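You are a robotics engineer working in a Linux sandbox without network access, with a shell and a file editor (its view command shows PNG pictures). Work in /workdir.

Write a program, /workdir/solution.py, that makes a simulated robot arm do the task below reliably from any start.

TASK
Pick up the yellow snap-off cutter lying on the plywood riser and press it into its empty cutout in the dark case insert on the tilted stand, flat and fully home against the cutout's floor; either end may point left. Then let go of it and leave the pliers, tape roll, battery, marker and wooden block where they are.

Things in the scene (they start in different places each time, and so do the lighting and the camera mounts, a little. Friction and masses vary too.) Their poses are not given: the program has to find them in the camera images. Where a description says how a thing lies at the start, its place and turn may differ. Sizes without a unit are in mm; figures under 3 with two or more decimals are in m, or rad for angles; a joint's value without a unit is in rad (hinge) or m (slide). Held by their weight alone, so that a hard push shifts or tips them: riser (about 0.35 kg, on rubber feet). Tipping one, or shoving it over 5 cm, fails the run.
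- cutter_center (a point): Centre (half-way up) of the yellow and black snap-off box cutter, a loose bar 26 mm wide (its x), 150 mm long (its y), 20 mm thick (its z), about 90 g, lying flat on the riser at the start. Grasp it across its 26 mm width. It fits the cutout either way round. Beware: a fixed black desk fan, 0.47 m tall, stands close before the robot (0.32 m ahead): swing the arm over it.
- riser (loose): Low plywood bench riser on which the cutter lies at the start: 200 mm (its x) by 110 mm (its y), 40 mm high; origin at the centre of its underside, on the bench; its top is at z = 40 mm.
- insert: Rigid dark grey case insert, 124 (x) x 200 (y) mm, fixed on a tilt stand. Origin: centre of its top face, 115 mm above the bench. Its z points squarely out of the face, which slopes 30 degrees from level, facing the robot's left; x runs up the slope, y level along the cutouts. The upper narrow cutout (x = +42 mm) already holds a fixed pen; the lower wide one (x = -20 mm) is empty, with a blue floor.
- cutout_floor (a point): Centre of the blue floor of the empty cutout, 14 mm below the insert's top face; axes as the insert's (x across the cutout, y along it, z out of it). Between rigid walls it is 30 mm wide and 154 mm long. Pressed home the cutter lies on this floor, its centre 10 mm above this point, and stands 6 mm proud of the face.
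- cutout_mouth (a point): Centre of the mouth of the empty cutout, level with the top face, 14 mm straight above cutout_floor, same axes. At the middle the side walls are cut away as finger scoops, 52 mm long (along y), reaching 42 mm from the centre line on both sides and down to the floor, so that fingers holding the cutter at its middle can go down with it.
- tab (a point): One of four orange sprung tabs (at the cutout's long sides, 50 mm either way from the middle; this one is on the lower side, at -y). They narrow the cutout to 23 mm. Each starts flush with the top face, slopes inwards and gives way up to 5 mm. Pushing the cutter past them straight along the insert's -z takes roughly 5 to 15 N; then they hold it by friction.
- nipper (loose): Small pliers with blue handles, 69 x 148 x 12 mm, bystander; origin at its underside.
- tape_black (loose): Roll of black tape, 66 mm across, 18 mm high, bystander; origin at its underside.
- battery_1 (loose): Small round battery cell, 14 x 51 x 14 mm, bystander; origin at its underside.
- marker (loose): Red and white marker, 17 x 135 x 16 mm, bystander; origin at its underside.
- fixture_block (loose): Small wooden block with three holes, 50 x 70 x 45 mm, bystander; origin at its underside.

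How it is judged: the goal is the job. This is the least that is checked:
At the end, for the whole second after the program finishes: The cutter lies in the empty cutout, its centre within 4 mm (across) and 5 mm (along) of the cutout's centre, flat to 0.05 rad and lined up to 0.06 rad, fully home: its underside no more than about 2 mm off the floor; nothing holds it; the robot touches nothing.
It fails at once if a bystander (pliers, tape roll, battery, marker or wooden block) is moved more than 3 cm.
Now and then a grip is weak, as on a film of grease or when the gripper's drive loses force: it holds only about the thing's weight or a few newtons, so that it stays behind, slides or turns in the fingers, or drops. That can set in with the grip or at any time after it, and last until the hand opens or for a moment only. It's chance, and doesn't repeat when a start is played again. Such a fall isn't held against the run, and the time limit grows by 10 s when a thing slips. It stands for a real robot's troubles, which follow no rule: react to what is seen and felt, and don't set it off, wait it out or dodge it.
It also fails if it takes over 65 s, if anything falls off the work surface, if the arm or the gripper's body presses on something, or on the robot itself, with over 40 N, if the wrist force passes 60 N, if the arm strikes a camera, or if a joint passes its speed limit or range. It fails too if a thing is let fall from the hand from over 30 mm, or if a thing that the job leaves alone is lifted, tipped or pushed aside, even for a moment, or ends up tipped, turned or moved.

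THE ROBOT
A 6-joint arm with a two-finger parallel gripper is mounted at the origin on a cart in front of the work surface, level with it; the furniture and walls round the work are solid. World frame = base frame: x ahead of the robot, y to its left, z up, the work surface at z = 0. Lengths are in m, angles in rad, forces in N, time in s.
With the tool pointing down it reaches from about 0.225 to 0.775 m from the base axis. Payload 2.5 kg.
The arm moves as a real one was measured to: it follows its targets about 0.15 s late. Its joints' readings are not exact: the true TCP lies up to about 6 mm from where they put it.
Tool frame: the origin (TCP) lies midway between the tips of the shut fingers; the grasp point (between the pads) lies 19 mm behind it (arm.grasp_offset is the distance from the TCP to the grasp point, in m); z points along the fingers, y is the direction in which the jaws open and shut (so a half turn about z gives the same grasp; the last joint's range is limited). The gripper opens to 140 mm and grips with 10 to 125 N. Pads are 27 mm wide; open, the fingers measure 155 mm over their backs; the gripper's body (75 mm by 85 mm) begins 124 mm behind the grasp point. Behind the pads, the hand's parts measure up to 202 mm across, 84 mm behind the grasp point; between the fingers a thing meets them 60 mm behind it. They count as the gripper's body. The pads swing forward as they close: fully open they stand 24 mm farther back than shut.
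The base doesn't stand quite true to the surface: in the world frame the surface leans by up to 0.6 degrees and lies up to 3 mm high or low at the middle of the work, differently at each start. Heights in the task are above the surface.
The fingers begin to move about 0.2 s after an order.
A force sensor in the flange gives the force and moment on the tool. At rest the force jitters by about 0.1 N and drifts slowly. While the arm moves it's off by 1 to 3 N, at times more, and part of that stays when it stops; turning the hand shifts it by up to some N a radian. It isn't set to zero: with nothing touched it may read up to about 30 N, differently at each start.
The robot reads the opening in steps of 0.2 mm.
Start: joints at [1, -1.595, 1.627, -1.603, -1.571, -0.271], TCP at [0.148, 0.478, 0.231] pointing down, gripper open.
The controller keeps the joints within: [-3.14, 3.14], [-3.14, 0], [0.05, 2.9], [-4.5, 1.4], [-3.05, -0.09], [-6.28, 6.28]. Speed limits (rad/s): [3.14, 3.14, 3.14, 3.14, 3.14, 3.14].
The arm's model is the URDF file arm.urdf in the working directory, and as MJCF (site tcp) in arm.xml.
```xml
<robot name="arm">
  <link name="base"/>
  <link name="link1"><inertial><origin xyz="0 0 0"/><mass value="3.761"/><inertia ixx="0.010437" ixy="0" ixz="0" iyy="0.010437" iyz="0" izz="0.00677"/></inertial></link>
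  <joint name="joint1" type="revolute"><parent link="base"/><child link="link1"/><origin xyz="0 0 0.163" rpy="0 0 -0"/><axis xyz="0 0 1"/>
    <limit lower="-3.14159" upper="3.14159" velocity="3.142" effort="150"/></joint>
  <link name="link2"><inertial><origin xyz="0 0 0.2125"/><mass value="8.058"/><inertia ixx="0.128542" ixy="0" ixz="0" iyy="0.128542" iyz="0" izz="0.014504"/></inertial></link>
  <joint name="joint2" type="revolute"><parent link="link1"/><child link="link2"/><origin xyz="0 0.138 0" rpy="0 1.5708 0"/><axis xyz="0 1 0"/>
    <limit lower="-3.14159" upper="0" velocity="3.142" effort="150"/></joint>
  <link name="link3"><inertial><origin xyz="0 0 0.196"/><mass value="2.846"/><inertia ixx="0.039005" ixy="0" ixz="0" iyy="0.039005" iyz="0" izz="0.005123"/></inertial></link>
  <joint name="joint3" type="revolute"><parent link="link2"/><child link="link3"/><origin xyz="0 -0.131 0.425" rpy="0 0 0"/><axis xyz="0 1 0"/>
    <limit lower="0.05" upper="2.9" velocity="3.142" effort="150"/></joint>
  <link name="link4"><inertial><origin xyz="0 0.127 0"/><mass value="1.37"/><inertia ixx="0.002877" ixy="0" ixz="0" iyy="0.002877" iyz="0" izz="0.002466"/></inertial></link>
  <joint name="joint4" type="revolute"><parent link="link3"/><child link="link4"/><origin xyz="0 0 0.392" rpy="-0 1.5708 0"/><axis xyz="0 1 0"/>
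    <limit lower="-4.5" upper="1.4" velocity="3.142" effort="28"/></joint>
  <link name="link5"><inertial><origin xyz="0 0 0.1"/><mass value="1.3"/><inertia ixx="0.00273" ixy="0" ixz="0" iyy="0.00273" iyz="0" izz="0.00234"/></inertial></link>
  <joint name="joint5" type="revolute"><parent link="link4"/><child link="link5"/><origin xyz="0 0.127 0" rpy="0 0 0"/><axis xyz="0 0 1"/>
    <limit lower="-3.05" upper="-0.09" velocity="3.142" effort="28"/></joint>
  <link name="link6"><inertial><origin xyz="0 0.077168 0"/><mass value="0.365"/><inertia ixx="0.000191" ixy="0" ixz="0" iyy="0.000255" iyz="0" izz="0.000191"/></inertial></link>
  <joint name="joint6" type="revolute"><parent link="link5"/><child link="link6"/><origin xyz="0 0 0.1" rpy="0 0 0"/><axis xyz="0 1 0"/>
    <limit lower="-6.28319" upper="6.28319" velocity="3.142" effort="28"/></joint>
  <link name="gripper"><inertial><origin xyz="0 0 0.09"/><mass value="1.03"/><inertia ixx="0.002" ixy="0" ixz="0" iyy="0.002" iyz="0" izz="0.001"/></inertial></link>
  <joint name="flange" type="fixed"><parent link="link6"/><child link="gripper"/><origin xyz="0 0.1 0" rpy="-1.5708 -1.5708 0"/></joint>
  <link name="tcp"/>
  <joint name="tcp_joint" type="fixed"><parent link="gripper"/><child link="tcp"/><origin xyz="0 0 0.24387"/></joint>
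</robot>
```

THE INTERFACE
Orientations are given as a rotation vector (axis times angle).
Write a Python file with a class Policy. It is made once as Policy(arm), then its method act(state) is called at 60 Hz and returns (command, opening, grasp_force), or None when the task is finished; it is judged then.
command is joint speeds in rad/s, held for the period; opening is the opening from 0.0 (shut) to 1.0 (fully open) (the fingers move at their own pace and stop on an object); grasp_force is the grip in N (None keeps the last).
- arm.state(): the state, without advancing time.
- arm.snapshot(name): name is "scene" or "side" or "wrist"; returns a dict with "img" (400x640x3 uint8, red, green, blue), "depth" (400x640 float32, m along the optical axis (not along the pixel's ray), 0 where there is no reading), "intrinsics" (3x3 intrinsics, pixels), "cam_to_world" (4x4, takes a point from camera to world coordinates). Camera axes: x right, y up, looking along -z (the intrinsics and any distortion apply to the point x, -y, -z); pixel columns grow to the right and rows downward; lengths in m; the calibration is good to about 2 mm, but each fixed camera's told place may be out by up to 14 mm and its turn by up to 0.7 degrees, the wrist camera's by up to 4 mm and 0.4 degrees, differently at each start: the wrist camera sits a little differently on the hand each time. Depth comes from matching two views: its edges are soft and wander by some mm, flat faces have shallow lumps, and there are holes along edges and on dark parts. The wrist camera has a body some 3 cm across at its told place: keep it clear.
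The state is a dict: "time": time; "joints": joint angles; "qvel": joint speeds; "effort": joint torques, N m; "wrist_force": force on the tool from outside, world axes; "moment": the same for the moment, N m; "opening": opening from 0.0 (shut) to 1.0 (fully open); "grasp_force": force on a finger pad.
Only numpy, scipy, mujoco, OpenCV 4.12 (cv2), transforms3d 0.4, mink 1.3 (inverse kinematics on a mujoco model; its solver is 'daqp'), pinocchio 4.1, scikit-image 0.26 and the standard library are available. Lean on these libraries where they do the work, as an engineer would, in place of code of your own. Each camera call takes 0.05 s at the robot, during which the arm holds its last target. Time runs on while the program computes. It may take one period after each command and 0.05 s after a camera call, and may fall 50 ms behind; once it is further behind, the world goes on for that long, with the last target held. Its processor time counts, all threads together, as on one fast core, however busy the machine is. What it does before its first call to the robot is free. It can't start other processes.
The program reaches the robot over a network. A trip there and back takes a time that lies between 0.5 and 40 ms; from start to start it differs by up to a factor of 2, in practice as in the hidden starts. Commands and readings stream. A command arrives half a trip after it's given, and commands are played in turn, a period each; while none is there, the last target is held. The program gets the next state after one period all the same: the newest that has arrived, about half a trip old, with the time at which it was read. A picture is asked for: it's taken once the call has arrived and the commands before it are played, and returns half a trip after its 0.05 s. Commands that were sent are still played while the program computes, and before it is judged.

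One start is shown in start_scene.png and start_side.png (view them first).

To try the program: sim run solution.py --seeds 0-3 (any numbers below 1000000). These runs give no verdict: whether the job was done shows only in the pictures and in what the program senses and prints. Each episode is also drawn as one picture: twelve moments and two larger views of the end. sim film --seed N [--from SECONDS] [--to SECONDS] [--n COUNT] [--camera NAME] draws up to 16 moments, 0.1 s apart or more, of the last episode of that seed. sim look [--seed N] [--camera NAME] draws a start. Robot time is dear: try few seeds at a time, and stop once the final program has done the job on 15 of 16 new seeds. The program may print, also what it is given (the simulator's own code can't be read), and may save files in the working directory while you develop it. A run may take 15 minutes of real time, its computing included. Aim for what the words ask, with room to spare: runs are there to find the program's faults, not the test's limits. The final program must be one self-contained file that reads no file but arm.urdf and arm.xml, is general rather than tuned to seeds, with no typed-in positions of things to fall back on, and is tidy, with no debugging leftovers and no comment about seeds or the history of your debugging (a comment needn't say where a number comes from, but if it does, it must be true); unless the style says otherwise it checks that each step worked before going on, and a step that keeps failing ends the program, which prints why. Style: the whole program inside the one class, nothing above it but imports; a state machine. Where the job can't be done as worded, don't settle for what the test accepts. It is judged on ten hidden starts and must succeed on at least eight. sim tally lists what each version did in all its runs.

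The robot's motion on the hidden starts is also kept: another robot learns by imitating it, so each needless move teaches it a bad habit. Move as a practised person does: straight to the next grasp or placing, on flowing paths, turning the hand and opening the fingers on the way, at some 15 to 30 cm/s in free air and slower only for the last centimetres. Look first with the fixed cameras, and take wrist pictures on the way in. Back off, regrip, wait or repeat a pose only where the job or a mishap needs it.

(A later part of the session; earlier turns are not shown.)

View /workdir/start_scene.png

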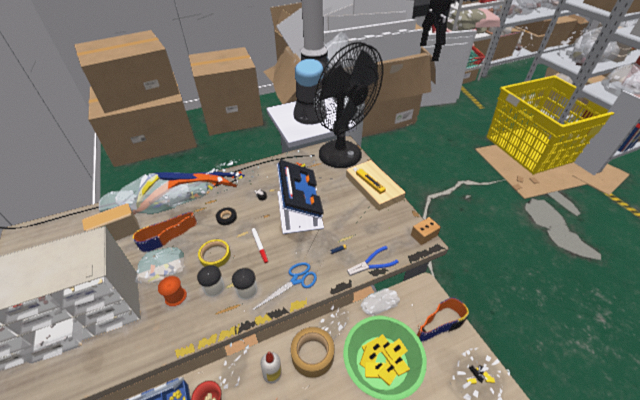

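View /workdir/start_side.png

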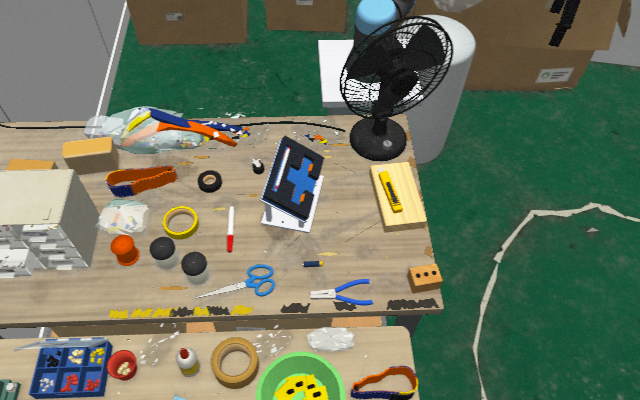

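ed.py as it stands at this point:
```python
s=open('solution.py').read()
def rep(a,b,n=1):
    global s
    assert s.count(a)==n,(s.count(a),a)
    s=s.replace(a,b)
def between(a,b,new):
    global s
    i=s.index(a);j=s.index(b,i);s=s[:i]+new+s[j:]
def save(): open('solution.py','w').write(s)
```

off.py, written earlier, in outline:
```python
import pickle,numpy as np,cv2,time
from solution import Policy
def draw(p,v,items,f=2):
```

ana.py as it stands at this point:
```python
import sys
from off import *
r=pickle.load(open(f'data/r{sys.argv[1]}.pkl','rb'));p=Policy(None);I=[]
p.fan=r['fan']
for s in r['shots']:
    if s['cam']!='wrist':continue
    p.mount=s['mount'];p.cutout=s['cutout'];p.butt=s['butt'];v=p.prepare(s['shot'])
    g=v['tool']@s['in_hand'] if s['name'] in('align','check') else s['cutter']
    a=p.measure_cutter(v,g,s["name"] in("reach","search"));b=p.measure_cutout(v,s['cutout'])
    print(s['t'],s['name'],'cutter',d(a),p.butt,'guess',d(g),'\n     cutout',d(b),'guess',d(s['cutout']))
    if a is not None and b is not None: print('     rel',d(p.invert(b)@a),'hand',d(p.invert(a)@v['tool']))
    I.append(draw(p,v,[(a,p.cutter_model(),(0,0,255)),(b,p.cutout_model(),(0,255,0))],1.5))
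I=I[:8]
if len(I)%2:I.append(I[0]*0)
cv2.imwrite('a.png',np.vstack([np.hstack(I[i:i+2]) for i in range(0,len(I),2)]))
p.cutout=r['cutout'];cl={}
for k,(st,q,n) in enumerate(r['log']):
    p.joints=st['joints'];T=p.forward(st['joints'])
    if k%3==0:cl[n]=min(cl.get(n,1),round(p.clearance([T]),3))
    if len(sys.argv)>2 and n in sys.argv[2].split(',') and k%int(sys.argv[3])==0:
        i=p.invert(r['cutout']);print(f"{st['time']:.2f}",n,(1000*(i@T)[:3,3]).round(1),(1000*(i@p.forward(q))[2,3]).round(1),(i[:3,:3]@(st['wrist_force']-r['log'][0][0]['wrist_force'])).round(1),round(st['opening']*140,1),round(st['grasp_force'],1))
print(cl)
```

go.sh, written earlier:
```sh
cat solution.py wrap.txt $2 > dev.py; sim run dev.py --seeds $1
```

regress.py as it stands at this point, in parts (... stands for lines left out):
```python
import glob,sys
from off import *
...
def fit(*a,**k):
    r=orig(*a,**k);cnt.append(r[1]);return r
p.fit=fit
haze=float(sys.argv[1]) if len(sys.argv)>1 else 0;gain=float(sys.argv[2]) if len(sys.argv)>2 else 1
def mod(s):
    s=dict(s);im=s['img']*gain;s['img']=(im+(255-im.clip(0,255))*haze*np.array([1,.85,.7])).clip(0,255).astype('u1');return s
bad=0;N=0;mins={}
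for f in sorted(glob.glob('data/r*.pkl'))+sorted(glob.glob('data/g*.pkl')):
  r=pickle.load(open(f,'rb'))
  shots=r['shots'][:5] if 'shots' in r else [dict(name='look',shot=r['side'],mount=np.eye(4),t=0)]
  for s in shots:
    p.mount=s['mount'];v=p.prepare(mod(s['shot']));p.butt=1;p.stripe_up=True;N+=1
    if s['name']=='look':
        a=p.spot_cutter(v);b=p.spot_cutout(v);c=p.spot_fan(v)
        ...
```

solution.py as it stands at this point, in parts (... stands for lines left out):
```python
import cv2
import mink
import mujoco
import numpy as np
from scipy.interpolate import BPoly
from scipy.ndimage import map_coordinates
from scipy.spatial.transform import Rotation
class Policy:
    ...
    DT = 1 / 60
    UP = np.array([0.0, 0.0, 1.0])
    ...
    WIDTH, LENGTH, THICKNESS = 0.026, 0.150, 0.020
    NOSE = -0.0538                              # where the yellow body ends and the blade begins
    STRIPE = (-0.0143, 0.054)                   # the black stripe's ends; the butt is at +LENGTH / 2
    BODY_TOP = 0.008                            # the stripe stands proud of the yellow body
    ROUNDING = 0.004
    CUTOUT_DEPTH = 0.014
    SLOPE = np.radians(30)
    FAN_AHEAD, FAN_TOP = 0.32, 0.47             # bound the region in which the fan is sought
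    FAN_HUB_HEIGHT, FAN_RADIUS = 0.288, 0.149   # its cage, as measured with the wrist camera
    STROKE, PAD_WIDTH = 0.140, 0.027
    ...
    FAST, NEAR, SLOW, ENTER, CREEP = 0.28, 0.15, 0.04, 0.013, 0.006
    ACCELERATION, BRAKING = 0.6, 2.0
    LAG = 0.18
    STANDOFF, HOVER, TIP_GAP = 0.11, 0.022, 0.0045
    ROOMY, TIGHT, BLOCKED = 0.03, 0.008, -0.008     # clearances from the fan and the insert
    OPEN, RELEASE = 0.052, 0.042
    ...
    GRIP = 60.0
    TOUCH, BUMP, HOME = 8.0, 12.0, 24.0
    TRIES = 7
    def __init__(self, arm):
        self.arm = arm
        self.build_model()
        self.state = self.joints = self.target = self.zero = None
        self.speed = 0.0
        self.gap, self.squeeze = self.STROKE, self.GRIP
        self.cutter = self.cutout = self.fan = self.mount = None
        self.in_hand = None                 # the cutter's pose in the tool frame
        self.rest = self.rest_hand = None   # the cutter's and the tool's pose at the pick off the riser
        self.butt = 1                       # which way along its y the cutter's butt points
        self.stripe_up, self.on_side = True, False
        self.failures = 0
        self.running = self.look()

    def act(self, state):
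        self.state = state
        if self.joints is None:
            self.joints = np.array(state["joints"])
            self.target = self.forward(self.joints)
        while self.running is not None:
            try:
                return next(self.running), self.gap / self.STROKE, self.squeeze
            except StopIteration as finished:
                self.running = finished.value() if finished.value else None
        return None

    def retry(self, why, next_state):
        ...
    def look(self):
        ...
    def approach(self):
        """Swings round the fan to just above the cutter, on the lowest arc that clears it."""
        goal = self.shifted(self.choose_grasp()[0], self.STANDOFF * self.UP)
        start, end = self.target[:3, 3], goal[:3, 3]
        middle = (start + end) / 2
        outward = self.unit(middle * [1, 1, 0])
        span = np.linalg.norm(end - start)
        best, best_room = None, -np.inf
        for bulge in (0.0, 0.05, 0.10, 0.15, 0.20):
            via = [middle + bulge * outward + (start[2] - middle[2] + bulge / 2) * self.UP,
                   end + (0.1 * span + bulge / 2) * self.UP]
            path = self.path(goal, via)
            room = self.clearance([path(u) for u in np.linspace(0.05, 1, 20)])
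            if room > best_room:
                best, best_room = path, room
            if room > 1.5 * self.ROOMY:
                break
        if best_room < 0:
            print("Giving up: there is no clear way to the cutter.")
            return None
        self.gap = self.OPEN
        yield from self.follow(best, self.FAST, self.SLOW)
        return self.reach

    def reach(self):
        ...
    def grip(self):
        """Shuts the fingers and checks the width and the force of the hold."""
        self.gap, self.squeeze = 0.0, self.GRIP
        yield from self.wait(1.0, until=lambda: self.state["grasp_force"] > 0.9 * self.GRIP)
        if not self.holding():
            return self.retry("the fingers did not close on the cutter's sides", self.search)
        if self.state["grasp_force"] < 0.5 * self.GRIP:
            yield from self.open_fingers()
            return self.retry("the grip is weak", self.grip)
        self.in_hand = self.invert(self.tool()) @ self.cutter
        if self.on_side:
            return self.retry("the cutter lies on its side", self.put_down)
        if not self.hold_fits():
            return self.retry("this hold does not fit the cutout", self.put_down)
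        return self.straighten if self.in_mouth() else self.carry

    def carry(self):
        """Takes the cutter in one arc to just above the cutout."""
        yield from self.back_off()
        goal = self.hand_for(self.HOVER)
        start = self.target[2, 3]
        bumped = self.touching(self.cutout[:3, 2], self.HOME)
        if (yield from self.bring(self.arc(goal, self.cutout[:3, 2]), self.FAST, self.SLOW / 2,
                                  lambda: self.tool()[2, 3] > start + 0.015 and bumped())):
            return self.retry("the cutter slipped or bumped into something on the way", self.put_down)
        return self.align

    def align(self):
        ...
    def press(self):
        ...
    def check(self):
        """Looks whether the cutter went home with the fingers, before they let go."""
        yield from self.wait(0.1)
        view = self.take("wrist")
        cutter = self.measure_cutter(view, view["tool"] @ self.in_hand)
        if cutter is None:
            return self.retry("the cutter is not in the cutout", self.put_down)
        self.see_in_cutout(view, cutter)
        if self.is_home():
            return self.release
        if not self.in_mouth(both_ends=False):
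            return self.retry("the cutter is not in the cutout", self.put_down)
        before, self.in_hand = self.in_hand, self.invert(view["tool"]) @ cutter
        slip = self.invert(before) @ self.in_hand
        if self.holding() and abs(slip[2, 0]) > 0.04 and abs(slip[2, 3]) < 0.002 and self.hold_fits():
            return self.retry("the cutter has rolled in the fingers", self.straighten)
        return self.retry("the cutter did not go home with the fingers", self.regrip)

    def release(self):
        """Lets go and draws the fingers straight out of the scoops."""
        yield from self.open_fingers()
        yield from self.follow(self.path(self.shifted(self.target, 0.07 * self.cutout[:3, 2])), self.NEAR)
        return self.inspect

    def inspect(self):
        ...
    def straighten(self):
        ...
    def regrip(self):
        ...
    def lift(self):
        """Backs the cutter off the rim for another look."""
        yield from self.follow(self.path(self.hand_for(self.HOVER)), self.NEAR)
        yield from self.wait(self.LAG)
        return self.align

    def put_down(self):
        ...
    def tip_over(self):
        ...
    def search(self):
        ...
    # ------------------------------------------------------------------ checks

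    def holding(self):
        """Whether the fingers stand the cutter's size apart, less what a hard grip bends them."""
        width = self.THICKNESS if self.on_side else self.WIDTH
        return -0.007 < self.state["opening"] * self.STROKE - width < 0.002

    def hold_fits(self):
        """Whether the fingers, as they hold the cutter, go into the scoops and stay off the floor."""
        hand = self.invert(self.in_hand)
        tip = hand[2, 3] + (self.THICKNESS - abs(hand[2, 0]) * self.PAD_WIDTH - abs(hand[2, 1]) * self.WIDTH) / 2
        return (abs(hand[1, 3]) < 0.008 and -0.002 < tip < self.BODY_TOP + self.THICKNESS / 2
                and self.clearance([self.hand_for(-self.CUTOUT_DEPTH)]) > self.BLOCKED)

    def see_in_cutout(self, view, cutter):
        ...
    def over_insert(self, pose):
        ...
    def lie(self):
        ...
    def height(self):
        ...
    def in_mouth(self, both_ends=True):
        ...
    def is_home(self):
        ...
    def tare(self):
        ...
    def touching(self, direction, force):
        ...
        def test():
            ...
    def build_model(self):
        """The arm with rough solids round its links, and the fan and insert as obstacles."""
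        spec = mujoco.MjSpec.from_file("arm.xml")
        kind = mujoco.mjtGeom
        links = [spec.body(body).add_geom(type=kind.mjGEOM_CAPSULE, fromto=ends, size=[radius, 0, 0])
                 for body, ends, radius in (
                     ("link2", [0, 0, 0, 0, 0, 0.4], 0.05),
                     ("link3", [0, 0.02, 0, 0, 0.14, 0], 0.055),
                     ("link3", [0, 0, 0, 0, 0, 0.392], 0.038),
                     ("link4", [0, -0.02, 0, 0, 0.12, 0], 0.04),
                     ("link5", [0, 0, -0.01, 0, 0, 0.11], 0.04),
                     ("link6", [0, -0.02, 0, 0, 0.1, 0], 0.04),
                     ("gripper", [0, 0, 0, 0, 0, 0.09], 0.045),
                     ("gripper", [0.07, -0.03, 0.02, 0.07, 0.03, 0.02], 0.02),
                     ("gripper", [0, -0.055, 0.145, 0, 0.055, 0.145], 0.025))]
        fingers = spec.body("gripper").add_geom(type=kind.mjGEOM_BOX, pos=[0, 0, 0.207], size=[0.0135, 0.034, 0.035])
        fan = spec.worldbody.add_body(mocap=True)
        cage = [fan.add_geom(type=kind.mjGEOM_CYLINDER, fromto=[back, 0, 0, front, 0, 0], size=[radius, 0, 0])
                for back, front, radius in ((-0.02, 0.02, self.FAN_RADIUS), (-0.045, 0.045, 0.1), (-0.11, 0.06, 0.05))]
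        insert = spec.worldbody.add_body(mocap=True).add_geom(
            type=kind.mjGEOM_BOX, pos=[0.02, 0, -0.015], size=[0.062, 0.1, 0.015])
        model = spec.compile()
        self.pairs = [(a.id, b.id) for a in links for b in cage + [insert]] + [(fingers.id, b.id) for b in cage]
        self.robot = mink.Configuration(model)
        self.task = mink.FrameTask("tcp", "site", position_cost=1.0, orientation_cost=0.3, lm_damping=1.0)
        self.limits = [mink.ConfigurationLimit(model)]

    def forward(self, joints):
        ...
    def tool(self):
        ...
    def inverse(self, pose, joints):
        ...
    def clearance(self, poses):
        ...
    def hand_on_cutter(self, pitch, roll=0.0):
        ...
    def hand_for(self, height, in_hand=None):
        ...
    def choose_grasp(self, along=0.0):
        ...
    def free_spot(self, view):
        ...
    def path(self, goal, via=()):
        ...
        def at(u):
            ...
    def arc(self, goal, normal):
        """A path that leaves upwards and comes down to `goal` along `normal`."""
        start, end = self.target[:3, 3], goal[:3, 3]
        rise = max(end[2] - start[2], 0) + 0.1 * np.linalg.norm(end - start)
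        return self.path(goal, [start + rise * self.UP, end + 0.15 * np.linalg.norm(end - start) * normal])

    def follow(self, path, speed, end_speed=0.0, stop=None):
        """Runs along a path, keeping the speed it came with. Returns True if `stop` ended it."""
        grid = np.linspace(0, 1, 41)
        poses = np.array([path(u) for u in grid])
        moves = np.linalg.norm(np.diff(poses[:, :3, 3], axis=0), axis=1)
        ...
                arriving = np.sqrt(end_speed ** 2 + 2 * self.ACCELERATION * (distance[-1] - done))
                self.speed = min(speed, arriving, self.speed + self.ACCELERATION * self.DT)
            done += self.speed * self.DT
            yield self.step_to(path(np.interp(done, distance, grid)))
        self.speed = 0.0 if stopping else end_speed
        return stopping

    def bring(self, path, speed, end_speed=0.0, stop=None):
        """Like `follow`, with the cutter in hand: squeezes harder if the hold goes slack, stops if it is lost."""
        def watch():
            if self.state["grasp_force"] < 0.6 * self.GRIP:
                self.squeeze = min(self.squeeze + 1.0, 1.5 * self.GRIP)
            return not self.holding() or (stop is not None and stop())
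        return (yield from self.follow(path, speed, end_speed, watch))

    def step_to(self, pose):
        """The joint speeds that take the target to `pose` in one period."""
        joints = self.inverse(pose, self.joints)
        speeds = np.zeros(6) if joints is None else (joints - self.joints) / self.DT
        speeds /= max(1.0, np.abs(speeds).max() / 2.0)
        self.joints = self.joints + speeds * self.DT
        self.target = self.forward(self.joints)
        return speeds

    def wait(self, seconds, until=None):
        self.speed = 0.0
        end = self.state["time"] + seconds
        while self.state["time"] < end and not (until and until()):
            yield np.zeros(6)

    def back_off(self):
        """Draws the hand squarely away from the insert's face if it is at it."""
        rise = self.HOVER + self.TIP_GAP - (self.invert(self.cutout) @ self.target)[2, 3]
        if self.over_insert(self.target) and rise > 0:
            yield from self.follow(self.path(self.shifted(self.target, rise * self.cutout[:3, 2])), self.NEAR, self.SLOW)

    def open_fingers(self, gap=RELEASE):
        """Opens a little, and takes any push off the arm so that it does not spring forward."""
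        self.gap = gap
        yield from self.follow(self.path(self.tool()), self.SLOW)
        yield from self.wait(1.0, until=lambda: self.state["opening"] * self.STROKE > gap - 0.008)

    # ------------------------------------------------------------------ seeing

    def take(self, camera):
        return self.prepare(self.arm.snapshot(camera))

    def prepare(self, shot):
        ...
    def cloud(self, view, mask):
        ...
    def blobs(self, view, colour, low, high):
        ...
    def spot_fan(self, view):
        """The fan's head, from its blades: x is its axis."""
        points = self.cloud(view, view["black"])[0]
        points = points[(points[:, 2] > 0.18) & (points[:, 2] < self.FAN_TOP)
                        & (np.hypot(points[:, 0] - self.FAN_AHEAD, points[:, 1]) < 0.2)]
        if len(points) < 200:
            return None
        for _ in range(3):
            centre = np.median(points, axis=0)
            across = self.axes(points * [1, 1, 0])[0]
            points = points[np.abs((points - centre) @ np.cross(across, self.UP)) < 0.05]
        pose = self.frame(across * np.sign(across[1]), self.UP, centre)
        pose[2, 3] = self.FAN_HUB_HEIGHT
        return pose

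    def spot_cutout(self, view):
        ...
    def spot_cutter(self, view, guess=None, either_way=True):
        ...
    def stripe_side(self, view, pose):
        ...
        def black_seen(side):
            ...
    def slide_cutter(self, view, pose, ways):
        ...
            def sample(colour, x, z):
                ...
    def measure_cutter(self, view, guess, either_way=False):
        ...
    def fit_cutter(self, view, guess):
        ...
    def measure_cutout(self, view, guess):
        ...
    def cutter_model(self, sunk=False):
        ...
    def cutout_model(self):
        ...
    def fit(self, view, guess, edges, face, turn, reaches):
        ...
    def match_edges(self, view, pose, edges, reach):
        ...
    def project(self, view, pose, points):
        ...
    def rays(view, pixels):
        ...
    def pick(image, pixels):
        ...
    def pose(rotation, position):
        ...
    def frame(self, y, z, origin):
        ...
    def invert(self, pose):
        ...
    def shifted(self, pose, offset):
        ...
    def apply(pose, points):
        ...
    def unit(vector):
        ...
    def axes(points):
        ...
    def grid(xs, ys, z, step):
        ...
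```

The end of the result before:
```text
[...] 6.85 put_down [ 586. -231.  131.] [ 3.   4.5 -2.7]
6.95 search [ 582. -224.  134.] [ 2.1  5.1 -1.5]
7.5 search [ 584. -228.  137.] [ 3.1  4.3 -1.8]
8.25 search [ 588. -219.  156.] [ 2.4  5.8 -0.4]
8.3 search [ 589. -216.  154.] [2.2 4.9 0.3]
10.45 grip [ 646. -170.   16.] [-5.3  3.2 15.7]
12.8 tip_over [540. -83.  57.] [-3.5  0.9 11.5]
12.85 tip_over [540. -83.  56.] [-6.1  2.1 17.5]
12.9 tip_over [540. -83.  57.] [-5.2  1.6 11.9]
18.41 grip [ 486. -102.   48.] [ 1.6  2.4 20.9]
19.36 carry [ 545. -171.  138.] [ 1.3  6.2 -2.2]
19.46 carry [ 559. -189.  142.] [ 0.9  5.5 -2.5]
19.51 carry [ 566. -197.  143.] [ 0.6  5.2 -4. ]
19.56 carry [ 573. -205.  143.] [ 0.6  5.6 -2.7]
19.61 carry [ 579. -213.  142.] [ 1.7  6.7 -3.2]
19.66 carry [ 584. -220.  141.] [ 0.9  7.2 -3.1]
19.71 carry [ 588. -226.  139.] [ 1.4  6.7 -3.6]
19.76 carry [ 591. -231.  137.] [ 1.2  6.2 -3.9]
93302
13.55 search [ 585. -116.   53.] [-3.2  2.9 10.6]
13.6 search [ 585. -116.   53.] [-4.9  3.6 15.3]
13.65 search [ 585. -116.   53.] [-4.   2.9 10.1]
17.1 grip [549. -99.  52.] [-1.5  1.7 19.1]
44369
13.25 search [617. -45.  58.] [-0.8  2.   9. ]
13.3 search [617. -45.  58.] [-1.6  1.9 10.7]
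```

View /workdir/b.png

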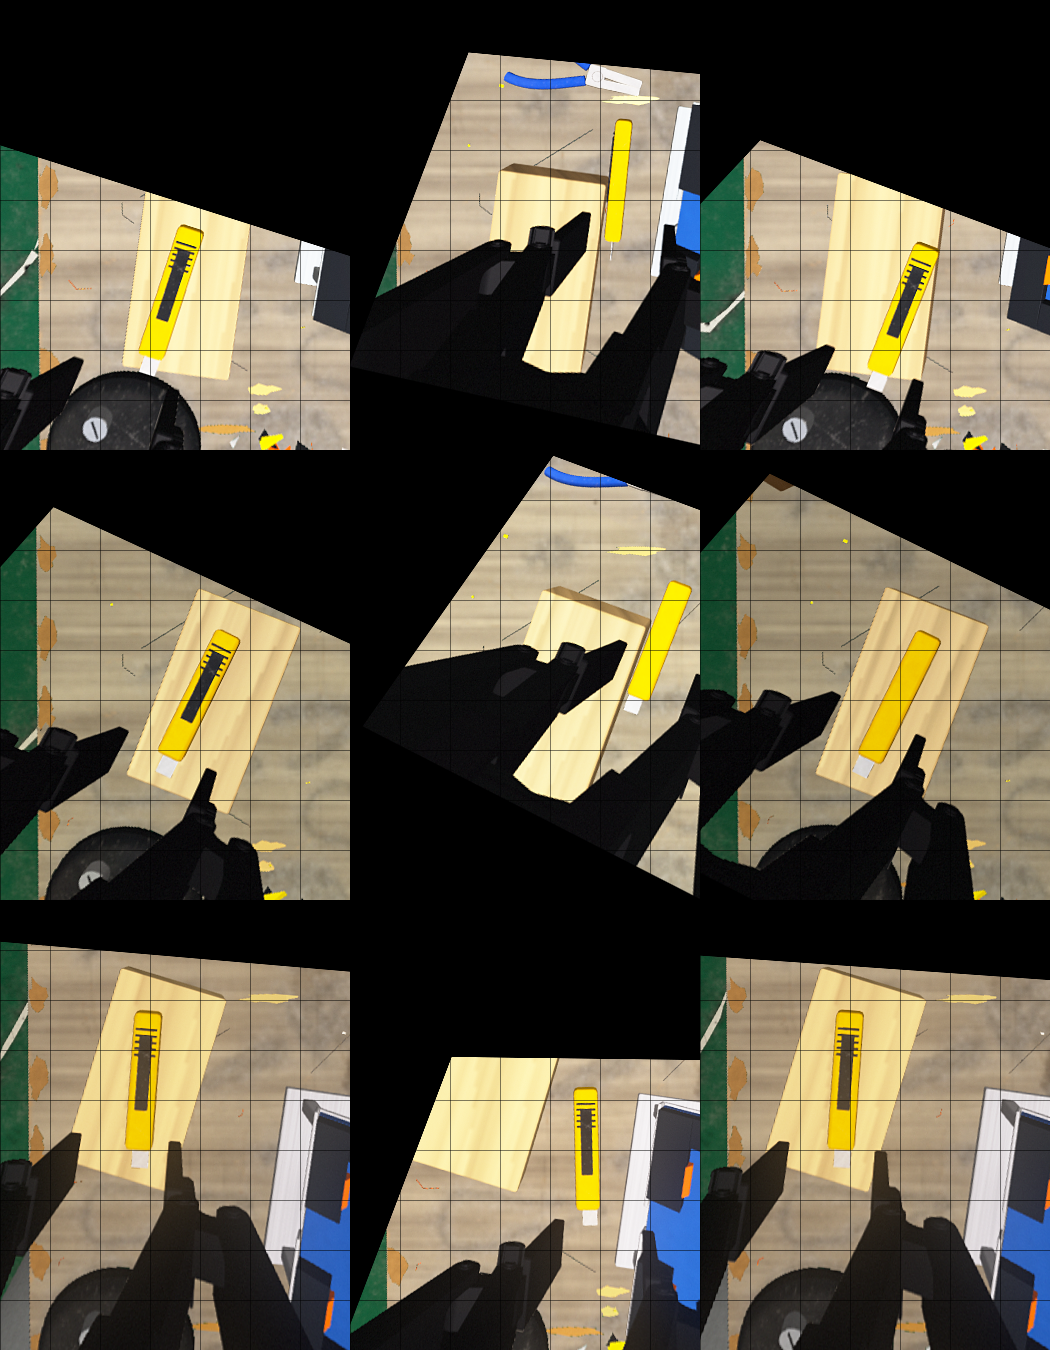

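```bash
cd /workdir; python - <<'E'
from ed import *
between("    def back_off","    def open_fingers",'''    def back_off(self):
        """Draws the hand squarely off the insert's face, or straight up from the bench past the riser."""
        if self.over_insert(self.target):
            way = self.cutout[:3, 2]
            rise = self.HOVER + self.TIP_GAP - (self.invert(self.cutout) @ self.target)[2, 3]
        elif self.target[2, 3] < self.cutout[2, 3] - 0.075:
            way, rise = self.UP, self.cutout[2, 3] - 0.02 - self.target[2, 3]
        else:
            return
        if rise > 0:
            yield from self.follow(self.path(self.shifted(self.target, rise * way)), self.NEAR, self.SLOW)

''')
between("    def bring","    def step_to",'''    def bring(self, path, speed, end_speed=0.0, stop=None):
        """Like `follow`, with the cutter in hand: it also stops if the cutter is lost."""
        return (yield from self.follow(path, speed, end_speed,
                                       lambda: not self.holding() or (stop is not None and stop())))

''')
rep("self.gap, self.squeeze = self.STROKE, self.GRIP","self.gap = self.STROKE")
rep("self.gap / self.STROKE, self.squeeze","self.gap / self.STROKE, self.GRIP")
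rep("self.gap, self.squeeze = 0.0, self.GRIP","self.gap = 0.0")
rep('''        if self.state["grasp_force"] < 0.5 * self.GRIP:
''','''        if self.slack():
''')
rep("    def hold_fits",'''    def slack(self):
        return self.state["grasp_force"] < 0.5 * self.GRIP

    def hold_fits''')
between("        start = self.target[2, 3]\n","        return self.align",'''        start, end = self.target[:3, 3], goal[:3, 3]
        bumped = self.touching(self.cutout[:3, 2], self.HOME)

        def trouble():
            gone, to_go = (np.linalg.norm(self.target[:3, 3] - point) for point in (start, end))
            return (gone > 0.04 and bumped()) or (gone < to_go and self.slack())

        if (yield from self.bring(self.arc(goal, self.cutout[:3, 2]), self.FAST, self.SLOW / 2, trouble)):
            return self.retry("the grip gave way or the cutter bumped into something", self.put_down)
''')
between("        if self.is_home():\n            return self.release","    def release",'''        if not self.in_mouth(both_ends=False):
            return self.retry("the cutter is not in the cutout", self.put_down)
        before, self.in_hand = self.in_hand, self.invert(view["tool"]) @ cutter
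        slip = self.invert(before) @ self.in_hand
        if abs(slip[2, 3]) > 0.003:
            return self.retry("the cutter slid in the fingers", self.regrip)
        if self.is_home():
            return self.release
        if self.holding() and not self.slack() and abs(slip[2, 0]) > 0.04 and self.hold_fits():
            return self.retry("the cutter has rolled in the fingers", self.straighten)
        return self.retry("the cutter did not go home with the fingers", self.regrip)

''')
rep("elif self.target[2, 3] < self.cutout[2, 3] - 0.075:","elif self.rest is not None and self.target[2, 3] < self.rest[2, 3] - 0.015:")
rep("self.UP, self.cutout[2, 3] - 0.02 - self.target[2, 3]","self.UP, self.rest[2, 3] + 0.03 - self.target[2, 3]")
save()
E
python - <<'E'
from off import *
import glob
p=Policy(None)
r=pickle.load(open('data/r44369.pkl','rb'));s=[s for s in r['shots'] if s['name']=='reach'][1]
p.mount=s['mount'];p.cutout=s['cutout'];p.fan=r['fan'];v=p.prepare(s['shot']);p.cutter=p.measure_cutter(v,s['cutter'],True);print(p.free_spot(v))
P=p.apply(p.invert(p.cutter),p.cloud(v,v['depth']<.5)[0]);a=abs(P[:,0]);B=P[(a>.018)&(a<.03)&(P[:,2]>-.002)&(P[:,2]<.075)&(abs(P[:,1])<.02)];print(len(B),np.percentile(B,[5,50,95],axis=0) if len(B) else '')
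sl=[]
for f in glob.glob('data/r*.pkl'):
    r=pickle.load(open(f,'rb'))
    for s in r['shots']:
        if s['name']=='check':
            p.mount=s['mount'];p.cutout=s['cutout'];p.butt=s['butt'];p.stripe_up=s.get('up',True);v=p.prepare(s['shot']);g=v['tool']@s['in_hand'];a=p.measure_cutter(v,g)
            if a is not None: sl.append((f[6:11],round((p.invert(g)@a)[2,3]*1e3,1)))
print([(a,float(b)) for a,b in sl])
E
```

```text
0.0
0 
[('13690', 0.0), ('27294', 0.1), ('08872', 0.2), ('57479', 0.0), ('44369', 0.2), ('91383', 11.8), ('91383', 0.2), ('36537', 0.2), ('03103', 0.8), ('13128', 0.2), ('88935', 5.2), ('35279', 0.1), ('47887', 0.1), ('23695', 0.0), ('93302', 0.1)]
```

```bash
cd /workdir; sh go.sh 5,17,100 inj.txt | grep -v -e printed -e drawn; sim tally | tail -1
```

```text
seed 5: ran (16.32 s)
  peaks (forces smoothed over 0.04 s; joint_speed as a share of its limit): {'wrist_N': 30.55, 'joint_speed': 0.22}
    tag 13690
      0.00 approach;  3.45 reach;  4.80 grip;  5.13 carry;5.5 s: the grip gave way or the cutter bumped into something.
      5.45 put_down;  6.77 search;  8.30 reach;  9.63 grip;  9.93 carry;  11.30 align;  12.30 press;  13.68 check;  13.78 release;  14.78 inspect;Done: the cutter is home, stripe up, -0.3 mm across, 0.4 mm along, 0.0 mm up, 0.005 rad off flat.
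      14.97 end;
    fan [ 0.357 -0.007  0.288] lie mm [-0.3  0.4] h 0.0 roll/pitch/yaw [-0.2 -0.2 -0.2] hand [-20.   1.] minGrip 13
seed 17: ran (31.17 s)
  peaks (forces smoothed over 0.04 s; joint_speed as a share of its limit): {'wrist_N': 28.73, 'joint_speed': 0.22}
    tag 93302
      0.00 approach;  3.48 reach;  4.80 grip;  5.13 carry;6.6 s: the cutter has shifted in the fingers.
      6.60 put_down;  7.02 search;  8.63 reach;  10.02 grip;10.3 s: the cutter lies on its side.
      10.35 put_down;  13.35 tip_over;  14.92 search;  16.60 reach;  17.96 grip;18.3 s: the cutter lies on its side.
      18.29 put_down;  19.66 tip_over;  21.23 search;  22.77 reach;  24.11 grip;  24.41 carry;  25.93 align;  27.04 press;  28.54 check;  28.64 release;  29.64 inspect;Done: the cutter is home, stripe up, -0.6 mm across, 0.3 mm along, 0.2 mm up, 0.012 rad off flat.
      29.82 end;
    fan [ 0.362 -0.005  0.288] lie mm [-0.6  0.3] h 0.2 roll/pitch/yaw [-0.7 -0.1 -0.2] hand [-14.   1.] minGrip 0
seed 100: ran (11.33 s)
  peaks (forces smoothed over 0.04 s; joint_speed as a share of its limit): {'wrist_N': 30.17, 'joint_speed': 0.2}
    tag 88935
      0.00 approach;  3.25 reach;  4.57 grip;  4.90 carry;  6.38 align;  7.48 press;  8.70 check;  8.80 release;  9.80 inspect;Done: the cutter is home, stripe up, -0.4 mm across, 0.3 mm along, -0.1 mm up, 0.005 rad off flat.
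      9.98 end;
    fan [0.353 0.01  0.288] lie mm [-0.4  0.3] h -0.1 roll/pitch/yaw [-0.2  0.2 -0.1] hand [-17.   1.] minGrip 60
3 run
The program as it stands hasn't run.
```

```bash
cd /workdir; sh go.sh 5 inj.txt | grep -v -e printed -e drawn; sim tally | tail -3
```

```text
seed 5: ran (25.31 s)
  peaks (forces smoothed over 0.04 s; joint_speed as a share of its limit): {'wrist_N': 29.83, 'joint_speed': 0.32}
    tag 13690
      0.00 approach;  3.45 reach;  4.80 grip;  5.13 carry;6.5 s: the cutter has shifted in the fingers.
      6.50 put_down;  6.88 search;  8.75 reach;  10.15 grip;10.5 s: the cutter lies on its side.
      10.48 put_down;  13.10 tip_over;  15.32 search;  17.01 reach;  18.38 grip;  18.68 carry;  20.01 align;  21.11 press;  22.66 check;  22.77 release;  23.77 inspect;Done: the cutter is home, stripe up, -0.2 mm across, 0.2 mm along, 0.2 mm up, 0.011 rad off flat.
      23.96 end;
    fan [ 0.357 -0.007  0.288] lie mm [-0.2  0.2] h 0.2 roll/pitch/yaw [-0.6  0.  -0.2] hand [-17.   0.] minGrip 0
1 run
version 14, dev.py: 1 runs, on seeds 100; peak wrist force 16 N, highest fall 0 mm, largest shift of a thing to be left alone 0 mm
version 15, dev.py: 4 runs, on seeds 5,17,100; peak wrist force 31 N, highest fall 40 mm, largest shift of a thing to be left alone 0 mm
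The program as it stands hasn't run.
```

```bash
cd /workdir; python -m pyflakes solution.py 2>/dev/null; grep -n -i -E "seed|dbg|squeeze" solution.py; sim run solution.py --seeds 200-207 | grep -v -e printed -e drawn
```

```text
seed 200: ran (11.05 s)
  peaks (forces smoothed over 0.04 s; joint_speed as a share of its limit): {'wrist_N': 30.41, 'joint_speed': 0.25}
    Done: the cutter is home, stripe up, -0.3 mm across, 0.7 mm along, 0.1 mm up, 0.013 rad off flat.
seed 201: ran (11.37 s, 0.05 s of it while the program computed)
  peaks (forces smoothed over 0.04 s; joint_speed as a share of its limit): {'wrist_N': 30.38, 'joint_speed': 0.24}
    Done: the cutter is home, stripe up, -0.3 mm across, 0.6 mm along, 0.0 mm up, 0.016 rad off flat.
seed 202: ran (11.37 s)
  peaks (forces smoothed over 0.04 s; joint_speed as a share of its limit): {'wrist_N': 30.83, 'joint_speed': 0.2}
    Done: the cutter is home, stripe up, -0.3 mm across, 0.6 mm along, 0.1 mm up, 0.003 rad off flat.
seed 203: ran (11.57 s)
  peaks (forces smoothed over 0.04 s; joint_speed as a share of its limit): {'wrist_N': 30.69, 'joint_speed': 0.25}
    Done: the cutter is home, stripe up, -0.5 mm across, 0.9 mm along, -0.0 mm up, 0.025 rad off flat.
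seed 204: ran (11.45 s)
  peaks (forces smoothed over 0.04 s; joint_speed as a share of its limit): {'wrist_N': 28.94, 'joint_speed': 0.23}
    Done: the cutter is home, stripe up, -0.4 mm across, 0.2 mm along, 0.3 mm up, 0.006 rad off flat.
seed 205: stopped at 8.07 s: the arm or the gripper's body pressed on something with over 40 N (arm upper on desk_fan_c5) (8.07 s)
  peaks (forces smoothed over 0.04 s; joint_speed as a share of its limit): {'wrist_N': 8.59, 'joint_speed': 0.2}
seed 206: ran (11.43 s)
  peaks (forces smoothed over 0.04 s; joint_speed as a share of its limit): {'wrist_N': 30.16, 'joint_speed': 0.24}
    Done: the cutter is home, stripe up, -0.5 mm across, 0.9 mm along, 0.1 mm up, 0.007 rad off flat.
seed 207: ran (11.75 s)
  peaks (forces smoothed over 0.04 s; joint_speed as a share of its limit): {'wrist_N': 31.61, 'joint_speed': 0.2}
    Done: the cutter is home, stripe up, -0.1 mm across, 0.3 mm along, 0.1 mm up, 0.002 rad off flat.
8 run
```

```bash
cd /workdir; cat > inc.txt <<'E'

_B3 = Policy
class Policy(_B3):
    def act(s, st):
        r=super().act(st)
        if r is not None and s.last=='press':
            with open(f'data/t{s.tag}.txt','a') as f: f.write(repr([st['time'],*map(float,st['joints']),*map(float,s.joints),*map(float,st['effort']),*map(float,st['wrist_force'])])+'\n')
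            if not hasattr(s,'dumped'):
                s.dumped=1;_pk.dump(dict(log=s.log,shots=s.shots,fan=s.fan,cutout=s.cutout,cutter=s.cutter),open(f'data/r{s.tag}.pkl','wb'))
        return r
E
sh go.sh 205 inc.txt | tee o.txt; T=$(grep -o 'tag [0-9]*' o.txt | cut -c5-); python ana.py $T; python - $T <<'E'
import sys,mujoco
from off import *
T=sys.argv[1];r=pickle.load(open(f'data/r{T}.pkl','rb'));p=Policy(None);p.cutout=r['cutout'];print(d(r['fan']))
A=np.array([eval(l) for l in open(f'data/t{T}.txt')])
true=p.frame(np.array([-np.sin(.31),np.cos(.31),0]),p.UP,[.35,0,.288])
for a in A[::3]:
    p.joints=a[1:7];X=p.forward(a[1:7]);c=[]
    for f in(r['fan'],true):
        p.fan=f;c.append(round(1e3*p.clearance([X]),1))
    m,D=p.robot.model,p.robot.data;ft=np.zeros(6);k=min(p.pairs,key=lambda k:mujoco.mj_geomDistance(m,D,*k,.1,None));mujoco.mj_geomDistance(m,D,*k,.1,ft)
    print(round(a[0],2),c,k,ft[:3].round(3),(p.invert(p.cutout)@X)[2,3].round(4),a[13:16].round(1),a[19:].round(1))
print(A[-1,1:7],D.xpos[3])
E
```

```text
seed 205: stopped at 8.07 s: the arm or the gripper's body pressed on something with over 40 N (arm upper on desk_fan_c5) (8.07 s)
  peaks (forces smoothed over 0.04 s; joint_speed as a share of its limit): {'wrist_N': 8.59, 'joint_speed': 0.2}
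  printed:
    tag 42957
      0.00 approach;  3.27 reach;  4.57 grip;  4.90 carry;  6.33 align;  7.35 press;
seed 205 drawn, picture: /workdir/pics/film_66_205.png
1 run
3.2667 reach cutter [588.  -64.1  52.9   2.7   0.5   0.2] 1 guess [591.7 -58.4  48.4   3.5  -3.    0. ] 
     cutout None guess [ 603.4 -279.    99.8  -11.4    0.5   30. ]
6.3333 align cutter [ 601.9 -259.9  135.9  -10.8    1.    29.5] 1 guess [ 602.8 -260.5  137.2  -11.3    0.4   29.7] 
     cutout [ 601.9 -284.4  107.9  -11.9    0.8   30.3] guess [ 599.7 -284.7  104.2  -11.4    0.5   30. ]
     rel [-6.5 -4.7 36.4 90.9  0.7 -0.9] hand [  1.    1.   -0.5  -0.2   0.3 -17.7]
{'approach': 0.073, 'reach': 0.025, 'grip': 0.023, 'carry': 0.023, 'align': 0.022, 'press': 0.022}
[360.   -1.  288.  107.8   0.   -0. ]
7.35 [22.0, 13.9] (0, 10) [0.302 0.048 0.434] 0.0071 [ -0.5 -50.  -23.1] [ 2.5 -2.1 -3.3]
7.4 [21.9, 13.8] (0, 10) [0.302 0.048 0.434] 0.0066 [ -0.9 -49.1 -23.1] [ 2.5 -2.1 -3.9]
7.45 [21.9, 13.8] (0, 10) [0.302 0.048 0.434] 0.0061 [ -1.4 -47.9 -23. ] [ 2.7 -3.  -3.5]
7.5 [21.8, 13.7] (0, 10) [0.302 0.048 0.434] 0.0056 [ -2.1 -46.8 -23. ] [ 2.4 -2.4 -3.7]
7.55 [21.8, 13.7] (0, 10) [0.303 0.048 0.434] 0.0051 [ -3.2 -45.3 -22.6] [ 3.  -1.2 -2.4]
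7.6 [21.7, 13.6] (0, 10) [0.303 0.047 0.434] 0.0047 [ -3.8 -43.9 -22.3] [ 2.8 -0.5 -1.3]
7.65 [21.7, 13.6] (0, 10) [0.303 0.047 0.434] 0.0042 [ -4.4 -42.7 -22.3] [ 2.9 -0.7 -1.4]
7.7 [21.7, 13.6] (0, 10) [0.303 0.047 0.434] 0.0037 [ -5.2 -41.3 -22.3] [ 3.5 -1.  -1.4]
7.75 [21.6, 13.5] (0, 10) [0.303 0.047 0.434] 0.0032 [ -6.2 -39.7 -21.8] [ 3.4  0.1 -0.1]
7.8 [21.6, 13.5] (0, 10) [0.303 0.047 0.434] 0.0028 [ -6.7 -38.1 -21.5] [2.8 0.1 0.5]
7.85 [21.6, 13.5] (0, 10) [0.303 0.047 0.434] 0.0023 [ -7.5 -36.6 -21.4] [3.1 1.  1.4]
7.9 [21.5, 13.4] (0, 10) [0.303 0.047 0.434] 0.0019 [ -8.2 -35.1 -21.3] [3.  1.1 2.2]
7.95 [21.5, 13.4] (0, 10) [0.303 0.047 0.434] 0.0014 [ -9.  -33.5 -21.1] [3.  1.8 2.7]
8.0 [21.5, 13.4] (0, 10) [0.303 0.047 0.434] 0.001 [-10.2 -31.6 -20. ] [2.6 4.2 6.8]
8.05 [21.4, 13.3] (0, 10) [0.303 0.047 0.434] 0.0005 [ -9.9 -30.6 -22.1] [ 2.1  0.2 -1.2]
[-0.3721 -0.9213  1.1381 -1.5421 -2.1236 -0.0023] [ 0.242  -0.0869  0.5015]
```

```bash
cd /workdir; cat > links.py <<'E'
import glob,mujoco
from off import *
p=Policy(None);m,D=p.robot.model,p.robot.data
m0=mujoco.MjModel.from_xml_path('arm.xml');D0=mujoco.MjData(m0)
true=p.frame(np.array([-np.sin(.31),np.cos(.31),0]),p.UP,[.35,0,.288])
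for f in sorted(glob.glob('data/r*.pkl')):
    r=pickle.load(open(f,'rb'));p.cutout=r['cutout'];p.fan=true;p.joints=r['log'][0][0]['joints'];p.clearance([p.forward(p.joints)])
    C=[];R=[]
    for st,q,n in r['log']:
        p.forward(st['joints']);C.append([min(mujoco.mj_geomDistance(m,D,a,b,.1,None) for b in(10,11,12)) for a in range(5)])
        D0.qpos[:]=st['joints'];mujoco.mj_forward(m0,D0);J=np.zeros((3,6));mujoco.mj_jacSite(m0,D0,J,None,0)
        R.append(st['effort']-D0.qfrc_bias)
    C=np.array(C)*1e3;R=np.array(R);o=''
    for l in(0,2):
        k=C[:,l].argmin();p.forward(r['log'][k][0]['joints']);ft=np.zeros(6);mujoco.mj_geomDistance(m,D,l,10,.1,ft)
        o+=f" | {r['log'][k][2]:9}{ft[3:].round(2)} {R[max(k-4,0):k+1,:3].mean(0).round(0)}"
    print(f[6:11],C.min(0).round(0),'est',(r['fan'][:2,3]*1e3).round(),o)
    if '42957' in f:
        for k in range(len(C)-90,len(C),6):print('     ',round(r['log'][k][0]['time'],2),C[k].round(1),R[k,:3].round(1))
E
python links.py
```

View /workdir/pics/film_66_205.png

```text
03103 [ 86. 100.  23.  91. 100.] est [344.   2.]  | press    [0.3  0.08 0.41] [-2.  1.  0.] | grip     [ 0.38 -0.08  0.41] [-1.  0.  0.]
08872 [ 75.  88.  11.  83. 100.] est [355.   9.]  | press    [0.3  0.08 0.41] [-1.  2.  1.] | grip     [ 0.39 -0.06  0.42] [ 0.  0. -0.]
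13128 [ 81.  92.  15.  88. 100.] est [362.   6.]  | grip     [0.3  0.08 0.4 ] [-0. -0. -0.] | grip     [ 0.39 -0.06  0.42] [-0. -0. -0.]
13690 [26. 34. 24. 19. 31.] est [357.  -7.]  | grip     [0.31 0.05 0.42] [-0. -0. -0.] | tip_over [ 0.36 -0.1   0.4 ] [-0.  0. -1.]
23695 [ 59.  70.  27. 100. 100.] est [367.  -1.]  | press    [0.31 0.07 0.41] [-1.  1.  0.] | grip     [ 0.37 -0.07  0.42] [-0.  0. -0.]
27294 [81. 95. 32. 74. 88.] est [353.   0.]  | press    [0.3  0.08 0.41] [-1.  2.  1.] | release  [ 0.36 -0.08  0.41] [-0.  0. -0.]
35279 [29. 35.  8. 66. 88.] est [347.   2.]  | reach    [0.31 0.07 0.41] [ 1. -3.  2.] | grip     [ 0.39 -0.06  0.42] [-0. -0. -0.]
36537 [ 72.  85.  22. 100. 100.] est [356.   6.]  | press    [0.31 0.07 0.41] [-0.  0.  0.] | grip     [ 0.39 -0.07  0.41] [ 0. -0.  0.]
40731 [ 35.  44.  23. 100. 100.] est [347.  -0.]  | release  [0.31 0.06 0.42] [ 0. -1. -1.] | grip     [ 0.39 -0.07  0.41] [-0. -0. -0.]
42957 [ 14.  21.  25. 100. 100.] est [360.  -1.]  | press    [0.31 0.05 0.43] [-0. -0. -0.] | grip     [ 0.37 -0.07  0.42] [-0. -0. -0.]
      5.82 [ 60.9  71.7  53.8 100.  100. ] [-1.   1.5  1.2]
      5.92 [ 54.2  64.4  52.5 100.  100. ] [-1.3  1.1  1.1]
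      6.02 [ 46.5  56.   50.4 100.  100. ] [-1.2  0.1  1.2]
      6.12 [ 38.5  47.5  48.1 100.  100. ] [-0.7 -1.7  1.3]
      6.22 [ 32.   40.4  46.6 100.  100. ] [ 0.1 -2.6  1.2]
      6.32 [ 27.5  35.6  46.  100.  100. ] [ 3.  -2.9  0.6]
      6.47 [ 24.6  32.5  45.4 100.  100. ] [ 0.6  0.  -1.8]
      6.57 [ 22.7  30.4  44.8 100.  100. ] [ 0.1  0.4 -0.5]
      6.67 [ 19.9  27.5  43.8 100.  100. ] [-0.  -0.7  0.3]
      6.77 [ 17.4  24.8  42.7 100.  100. ] [-0.2 -1.5  0.8]
      6.87 [ 15.7  23.1  41.9 100.  100. ] [ 0.5 -2.  -0.5]
      6.97 [ 15.   22.2  41.4 100.  100. ] [ 0.2 -1.2 -0.5]
      7.07 [ 14.6  21.8  41.2 100.  100. ] [-0.  -0.8 -0.3]
      7.17 [ 14.3  21.6  41.  100.  100. ] [-0.1 -0.6 -0.3]
      7.27 [ 14.1  21.3  40.8 100.  100. ] [-0.1 -0.6 -0.2]
44369 [45. 54.  5. 41. 58.] est [358.   0.]  | grip     [0.31 0.07 0.41] [ 0. -0. -0.] | grip     [ 0.36 -0.1   0.4 ] [ 0. -0.  0.]
47887 [56. 66. 20. 53. 71.] est [354.   1.]  | grip     [0.31 0.07 0.41] [ 0. -0. -0.] | release  [ 0.37 -0.09  0.41] [ 0. -1. -0.]
57479 [58. 66. 13. 32. 52.] est [355.  -7.]  | grip     [0.3  0.08 0.41] [ 0. -0.  0.] | grip     [ 0.39 -0.06  0.42] [ 0. -0.  0.]
88935 [ 51.  59.  19. 100. 100.] est [353.  10.]  | grip     [0.3  0.07 0.41] [ 0. -0. -0.] | grip     [ 0.39 -0.06  0.42] [-0. -0. -0.]
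91383 [16. 24. 27. 81. 98.] est [359.  -1.]  | press    [0.31 0.06 0.42] [-0.  1.  0.] | grip     [ 0.36 -0.08  0.41] [ 0. -0. -0.]
93302 [55. 65. 36. 41. 54.] est [362.  -5.]  | press    [0.31 0.06 0.42] [-2.  1.  0.] | grip     [ 0.36 -0.1   0.4 ] [-0. -0.  0.]
```

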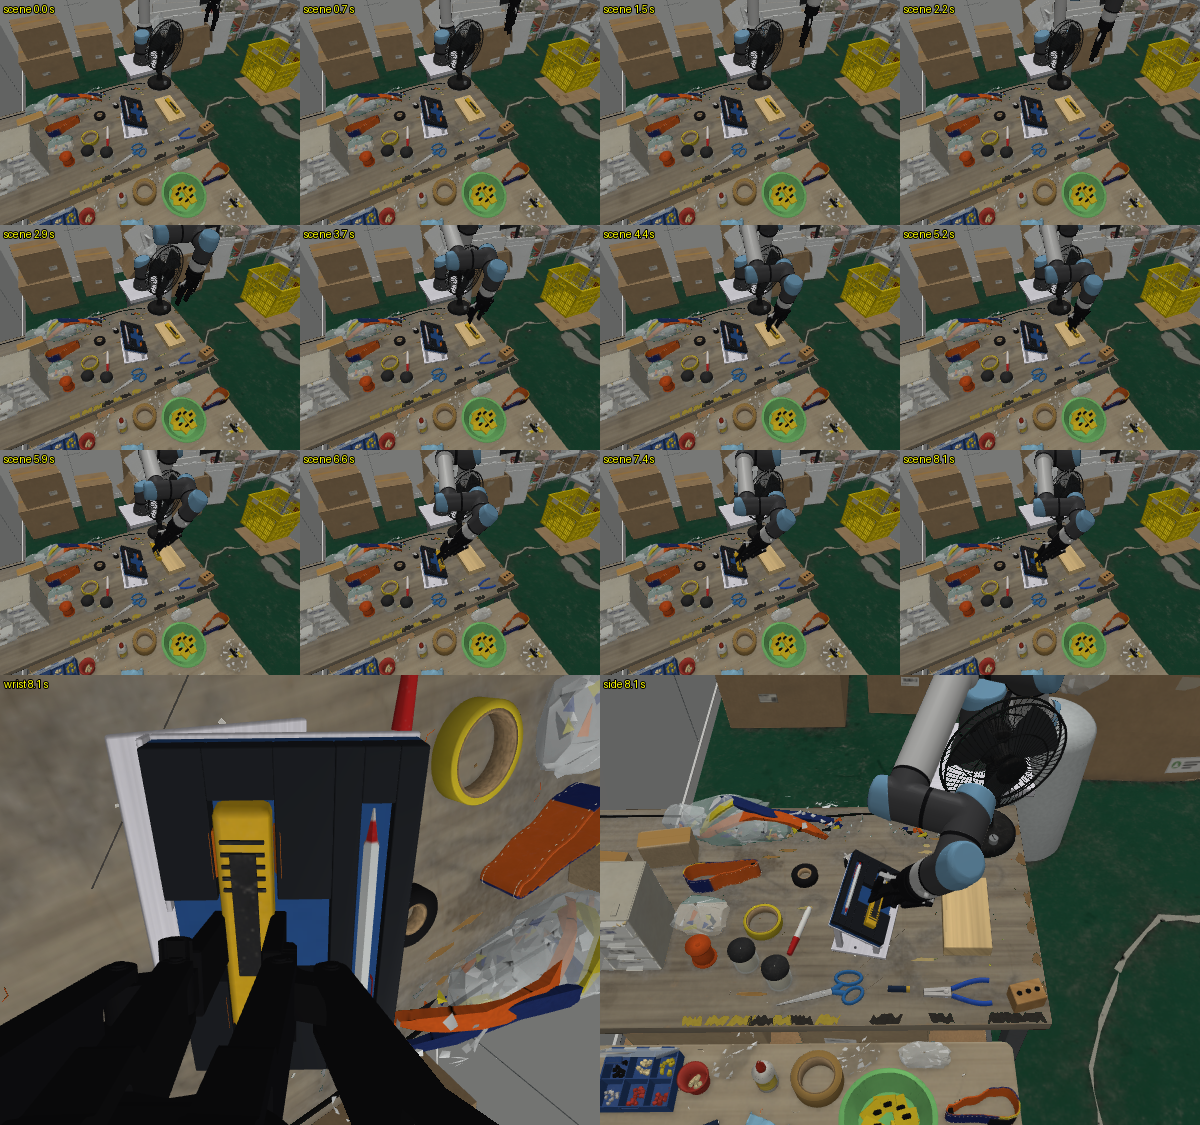

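```bash
cd /workdir; cp solution.py v2.py; python - <<'E'
from ed import *
rep('("link2", [0, 0, 0, 0, 0, 0.4], 0.05),','("link2", [0, 0, 0, 0, 0, 0.4], 0.07),')
rep('("link3", [0, 0.02, 0, 0, 0.14, 0], 0.055),','("link3", [0, 0.02, 0, 0, 0.14, 0], 0.078),')
rep('''        pose[2, 3] = self.FAN_HUB_HEIGHT
        return pose''','''        pose[2, 3] = self.FAN_HUB_HEIGHT
        return self.shifted(pose, -0.006 * pose[:3, 0] * np.sign(pose[0, 0]))    # the cameras see only its front''')
save()
E
cat > mc.py <<'E'
import mujoco,sys,importlib,numpy as np
from scipy.spatial.transform import Rotation as R
import solution,v2
def run(P,bias):
    p=P(None);t=solution.Policy(None);t.robot.model.geom_size[0,0]=.064;t.robot.model.geom_size[1,0]=.076
    rng=np.random.default_rng(0);q=np.array([-.3,-1.3,1.7,-2,-1.57,-.3]);p.joints=t.joints=q;O=[]
    F=lambda yaw,n,o:p.frame(np.array([np.cos(yaw),np.sin(yaw),0]),n,o)
    for i in range(500):
        y=rng.uniform(-.3,.11);c=F(y,R.from_euler('z',y).apply([0,.5,.866]),[rng.uniform(.44,.61),rng.uniform(-.32,-.18),.105])
        k=F(rng.uniform(-.42,.42),p.UP,[rng.uniform(.5,.62),rng.uniform(-.1,.01),.05])
        e=rng.normal(0,.0055,2)
        if k[1,3]-c[1,3]<.14:continue
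        p.cutout=t.cutout=c;p.cutter=p.rest=k;t.fan=F(.31+np.pi/2,p.UP,[.35,0,.288]);p.fan=F(.27+np.pi/2,p.UP,[.35+bias+e[0],e[1],.288])
        g,room=p.choose_grasp();h=p.invert(k)@g;t.in_hand=p.invert(h);pl=t.hand_for(-.016)
        out=[]
        for X in(g,pl):
            t.clearance([X]);m,D=t.robot.model,t.robot.data
            out+=[min(mujoco.mj_geomDistance(m,D,a,b,.1,None) for a in A for b in(10,11,12)) for A in((0,1),(2,3,4,5))]
        O.append([*out,room,np.degrees(np.arcsin(-h[0,2])),*k[:2,3],*c[:2,3]])
    O=np.array(O);print(len(O),'frac<0 (pick upper,pick fore,place upper,place fore)',(O[:,:4]<0).mean(0).round(3),'<5mm',(O[:,:4]<.005).mean(0).round(3),'min',O[:,:4].min(0).round(3),'blocked',(O[:,4]<-.008).mean().round(3),'roll',np.unique(O[:,5].round(),return_counts=True))
    return O
np.set_printoptions(suppress=True,precision=3,linewidth=160)
run(v2.Policy,.006);O=run(solution.Policy,0);print(O[np.argsort(O[:,:4].min(1))[:10]])
E
python mc.py
```

```text
440 frac<0 (pick upper,pick fore,place upper,place fore) [0.011 0.    0.043 0.005] <5mm [0.02  0.005 0.075 0.007] min [-0.012  0.003 -0.015 -0.001] blocked 0.002 roll (array([-0.,  4.,  5.,  9., 10.]), array([328,   4,  67,  19,  22]))
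440 frac<0 (pick upper,pick fore,place upper,place fore) [0.    0.    0.    0.005] <5mm [0.002 0.007 0.    0.011] min [ 0.005  0.003  0.005 -0.001] blocked 0.0 roll (array([-0.,  4.,  5.,  9., 10.]), array([337,   5,  67,  10,  21]))
[[ 0.054  0.022  0.1   -0.001 -0.007  0.     0.509 -0.031  0.45  -0.191]
 [ 0.011  0.003  0.1   -0.001  0.002 -0.     0.614 -0.029  0.471 -0.203]
 [ 0.011  0.011  0.1    0.     0.002  0.     0.604 -0.012  0.472 -0.215]
 [ 0.019  0.015  0.1    0.002  0.003 -0.     0.562  0.005  0.448 -0.203]
 [ 0.009  0.023  0.1    0.004  0.003 -0.     0.603 -0.039  0.501 -0.184]
 [ 0.078  0.005  0.072  0.026  0.008  0.     0.512 -0.016  0.482 -0.185]
 [ 0.098  0.005  0.086  0.046  0.009  9.391  0.505  0.007  0.505 -0.239]
 [ 0.005  0.009  0.1    0.009  0.004  0.     0.596 -0.065  0.455 -0.221]
 [ 0.068  0.005  0.09   0.029  0.008 -0.     0.568 -0.001  0.465 -0.281]
 [ 0.061  0.005  0.063  0.049  0.008 -0.     0.578 -0.011  0.493 -0.26 ]]
```

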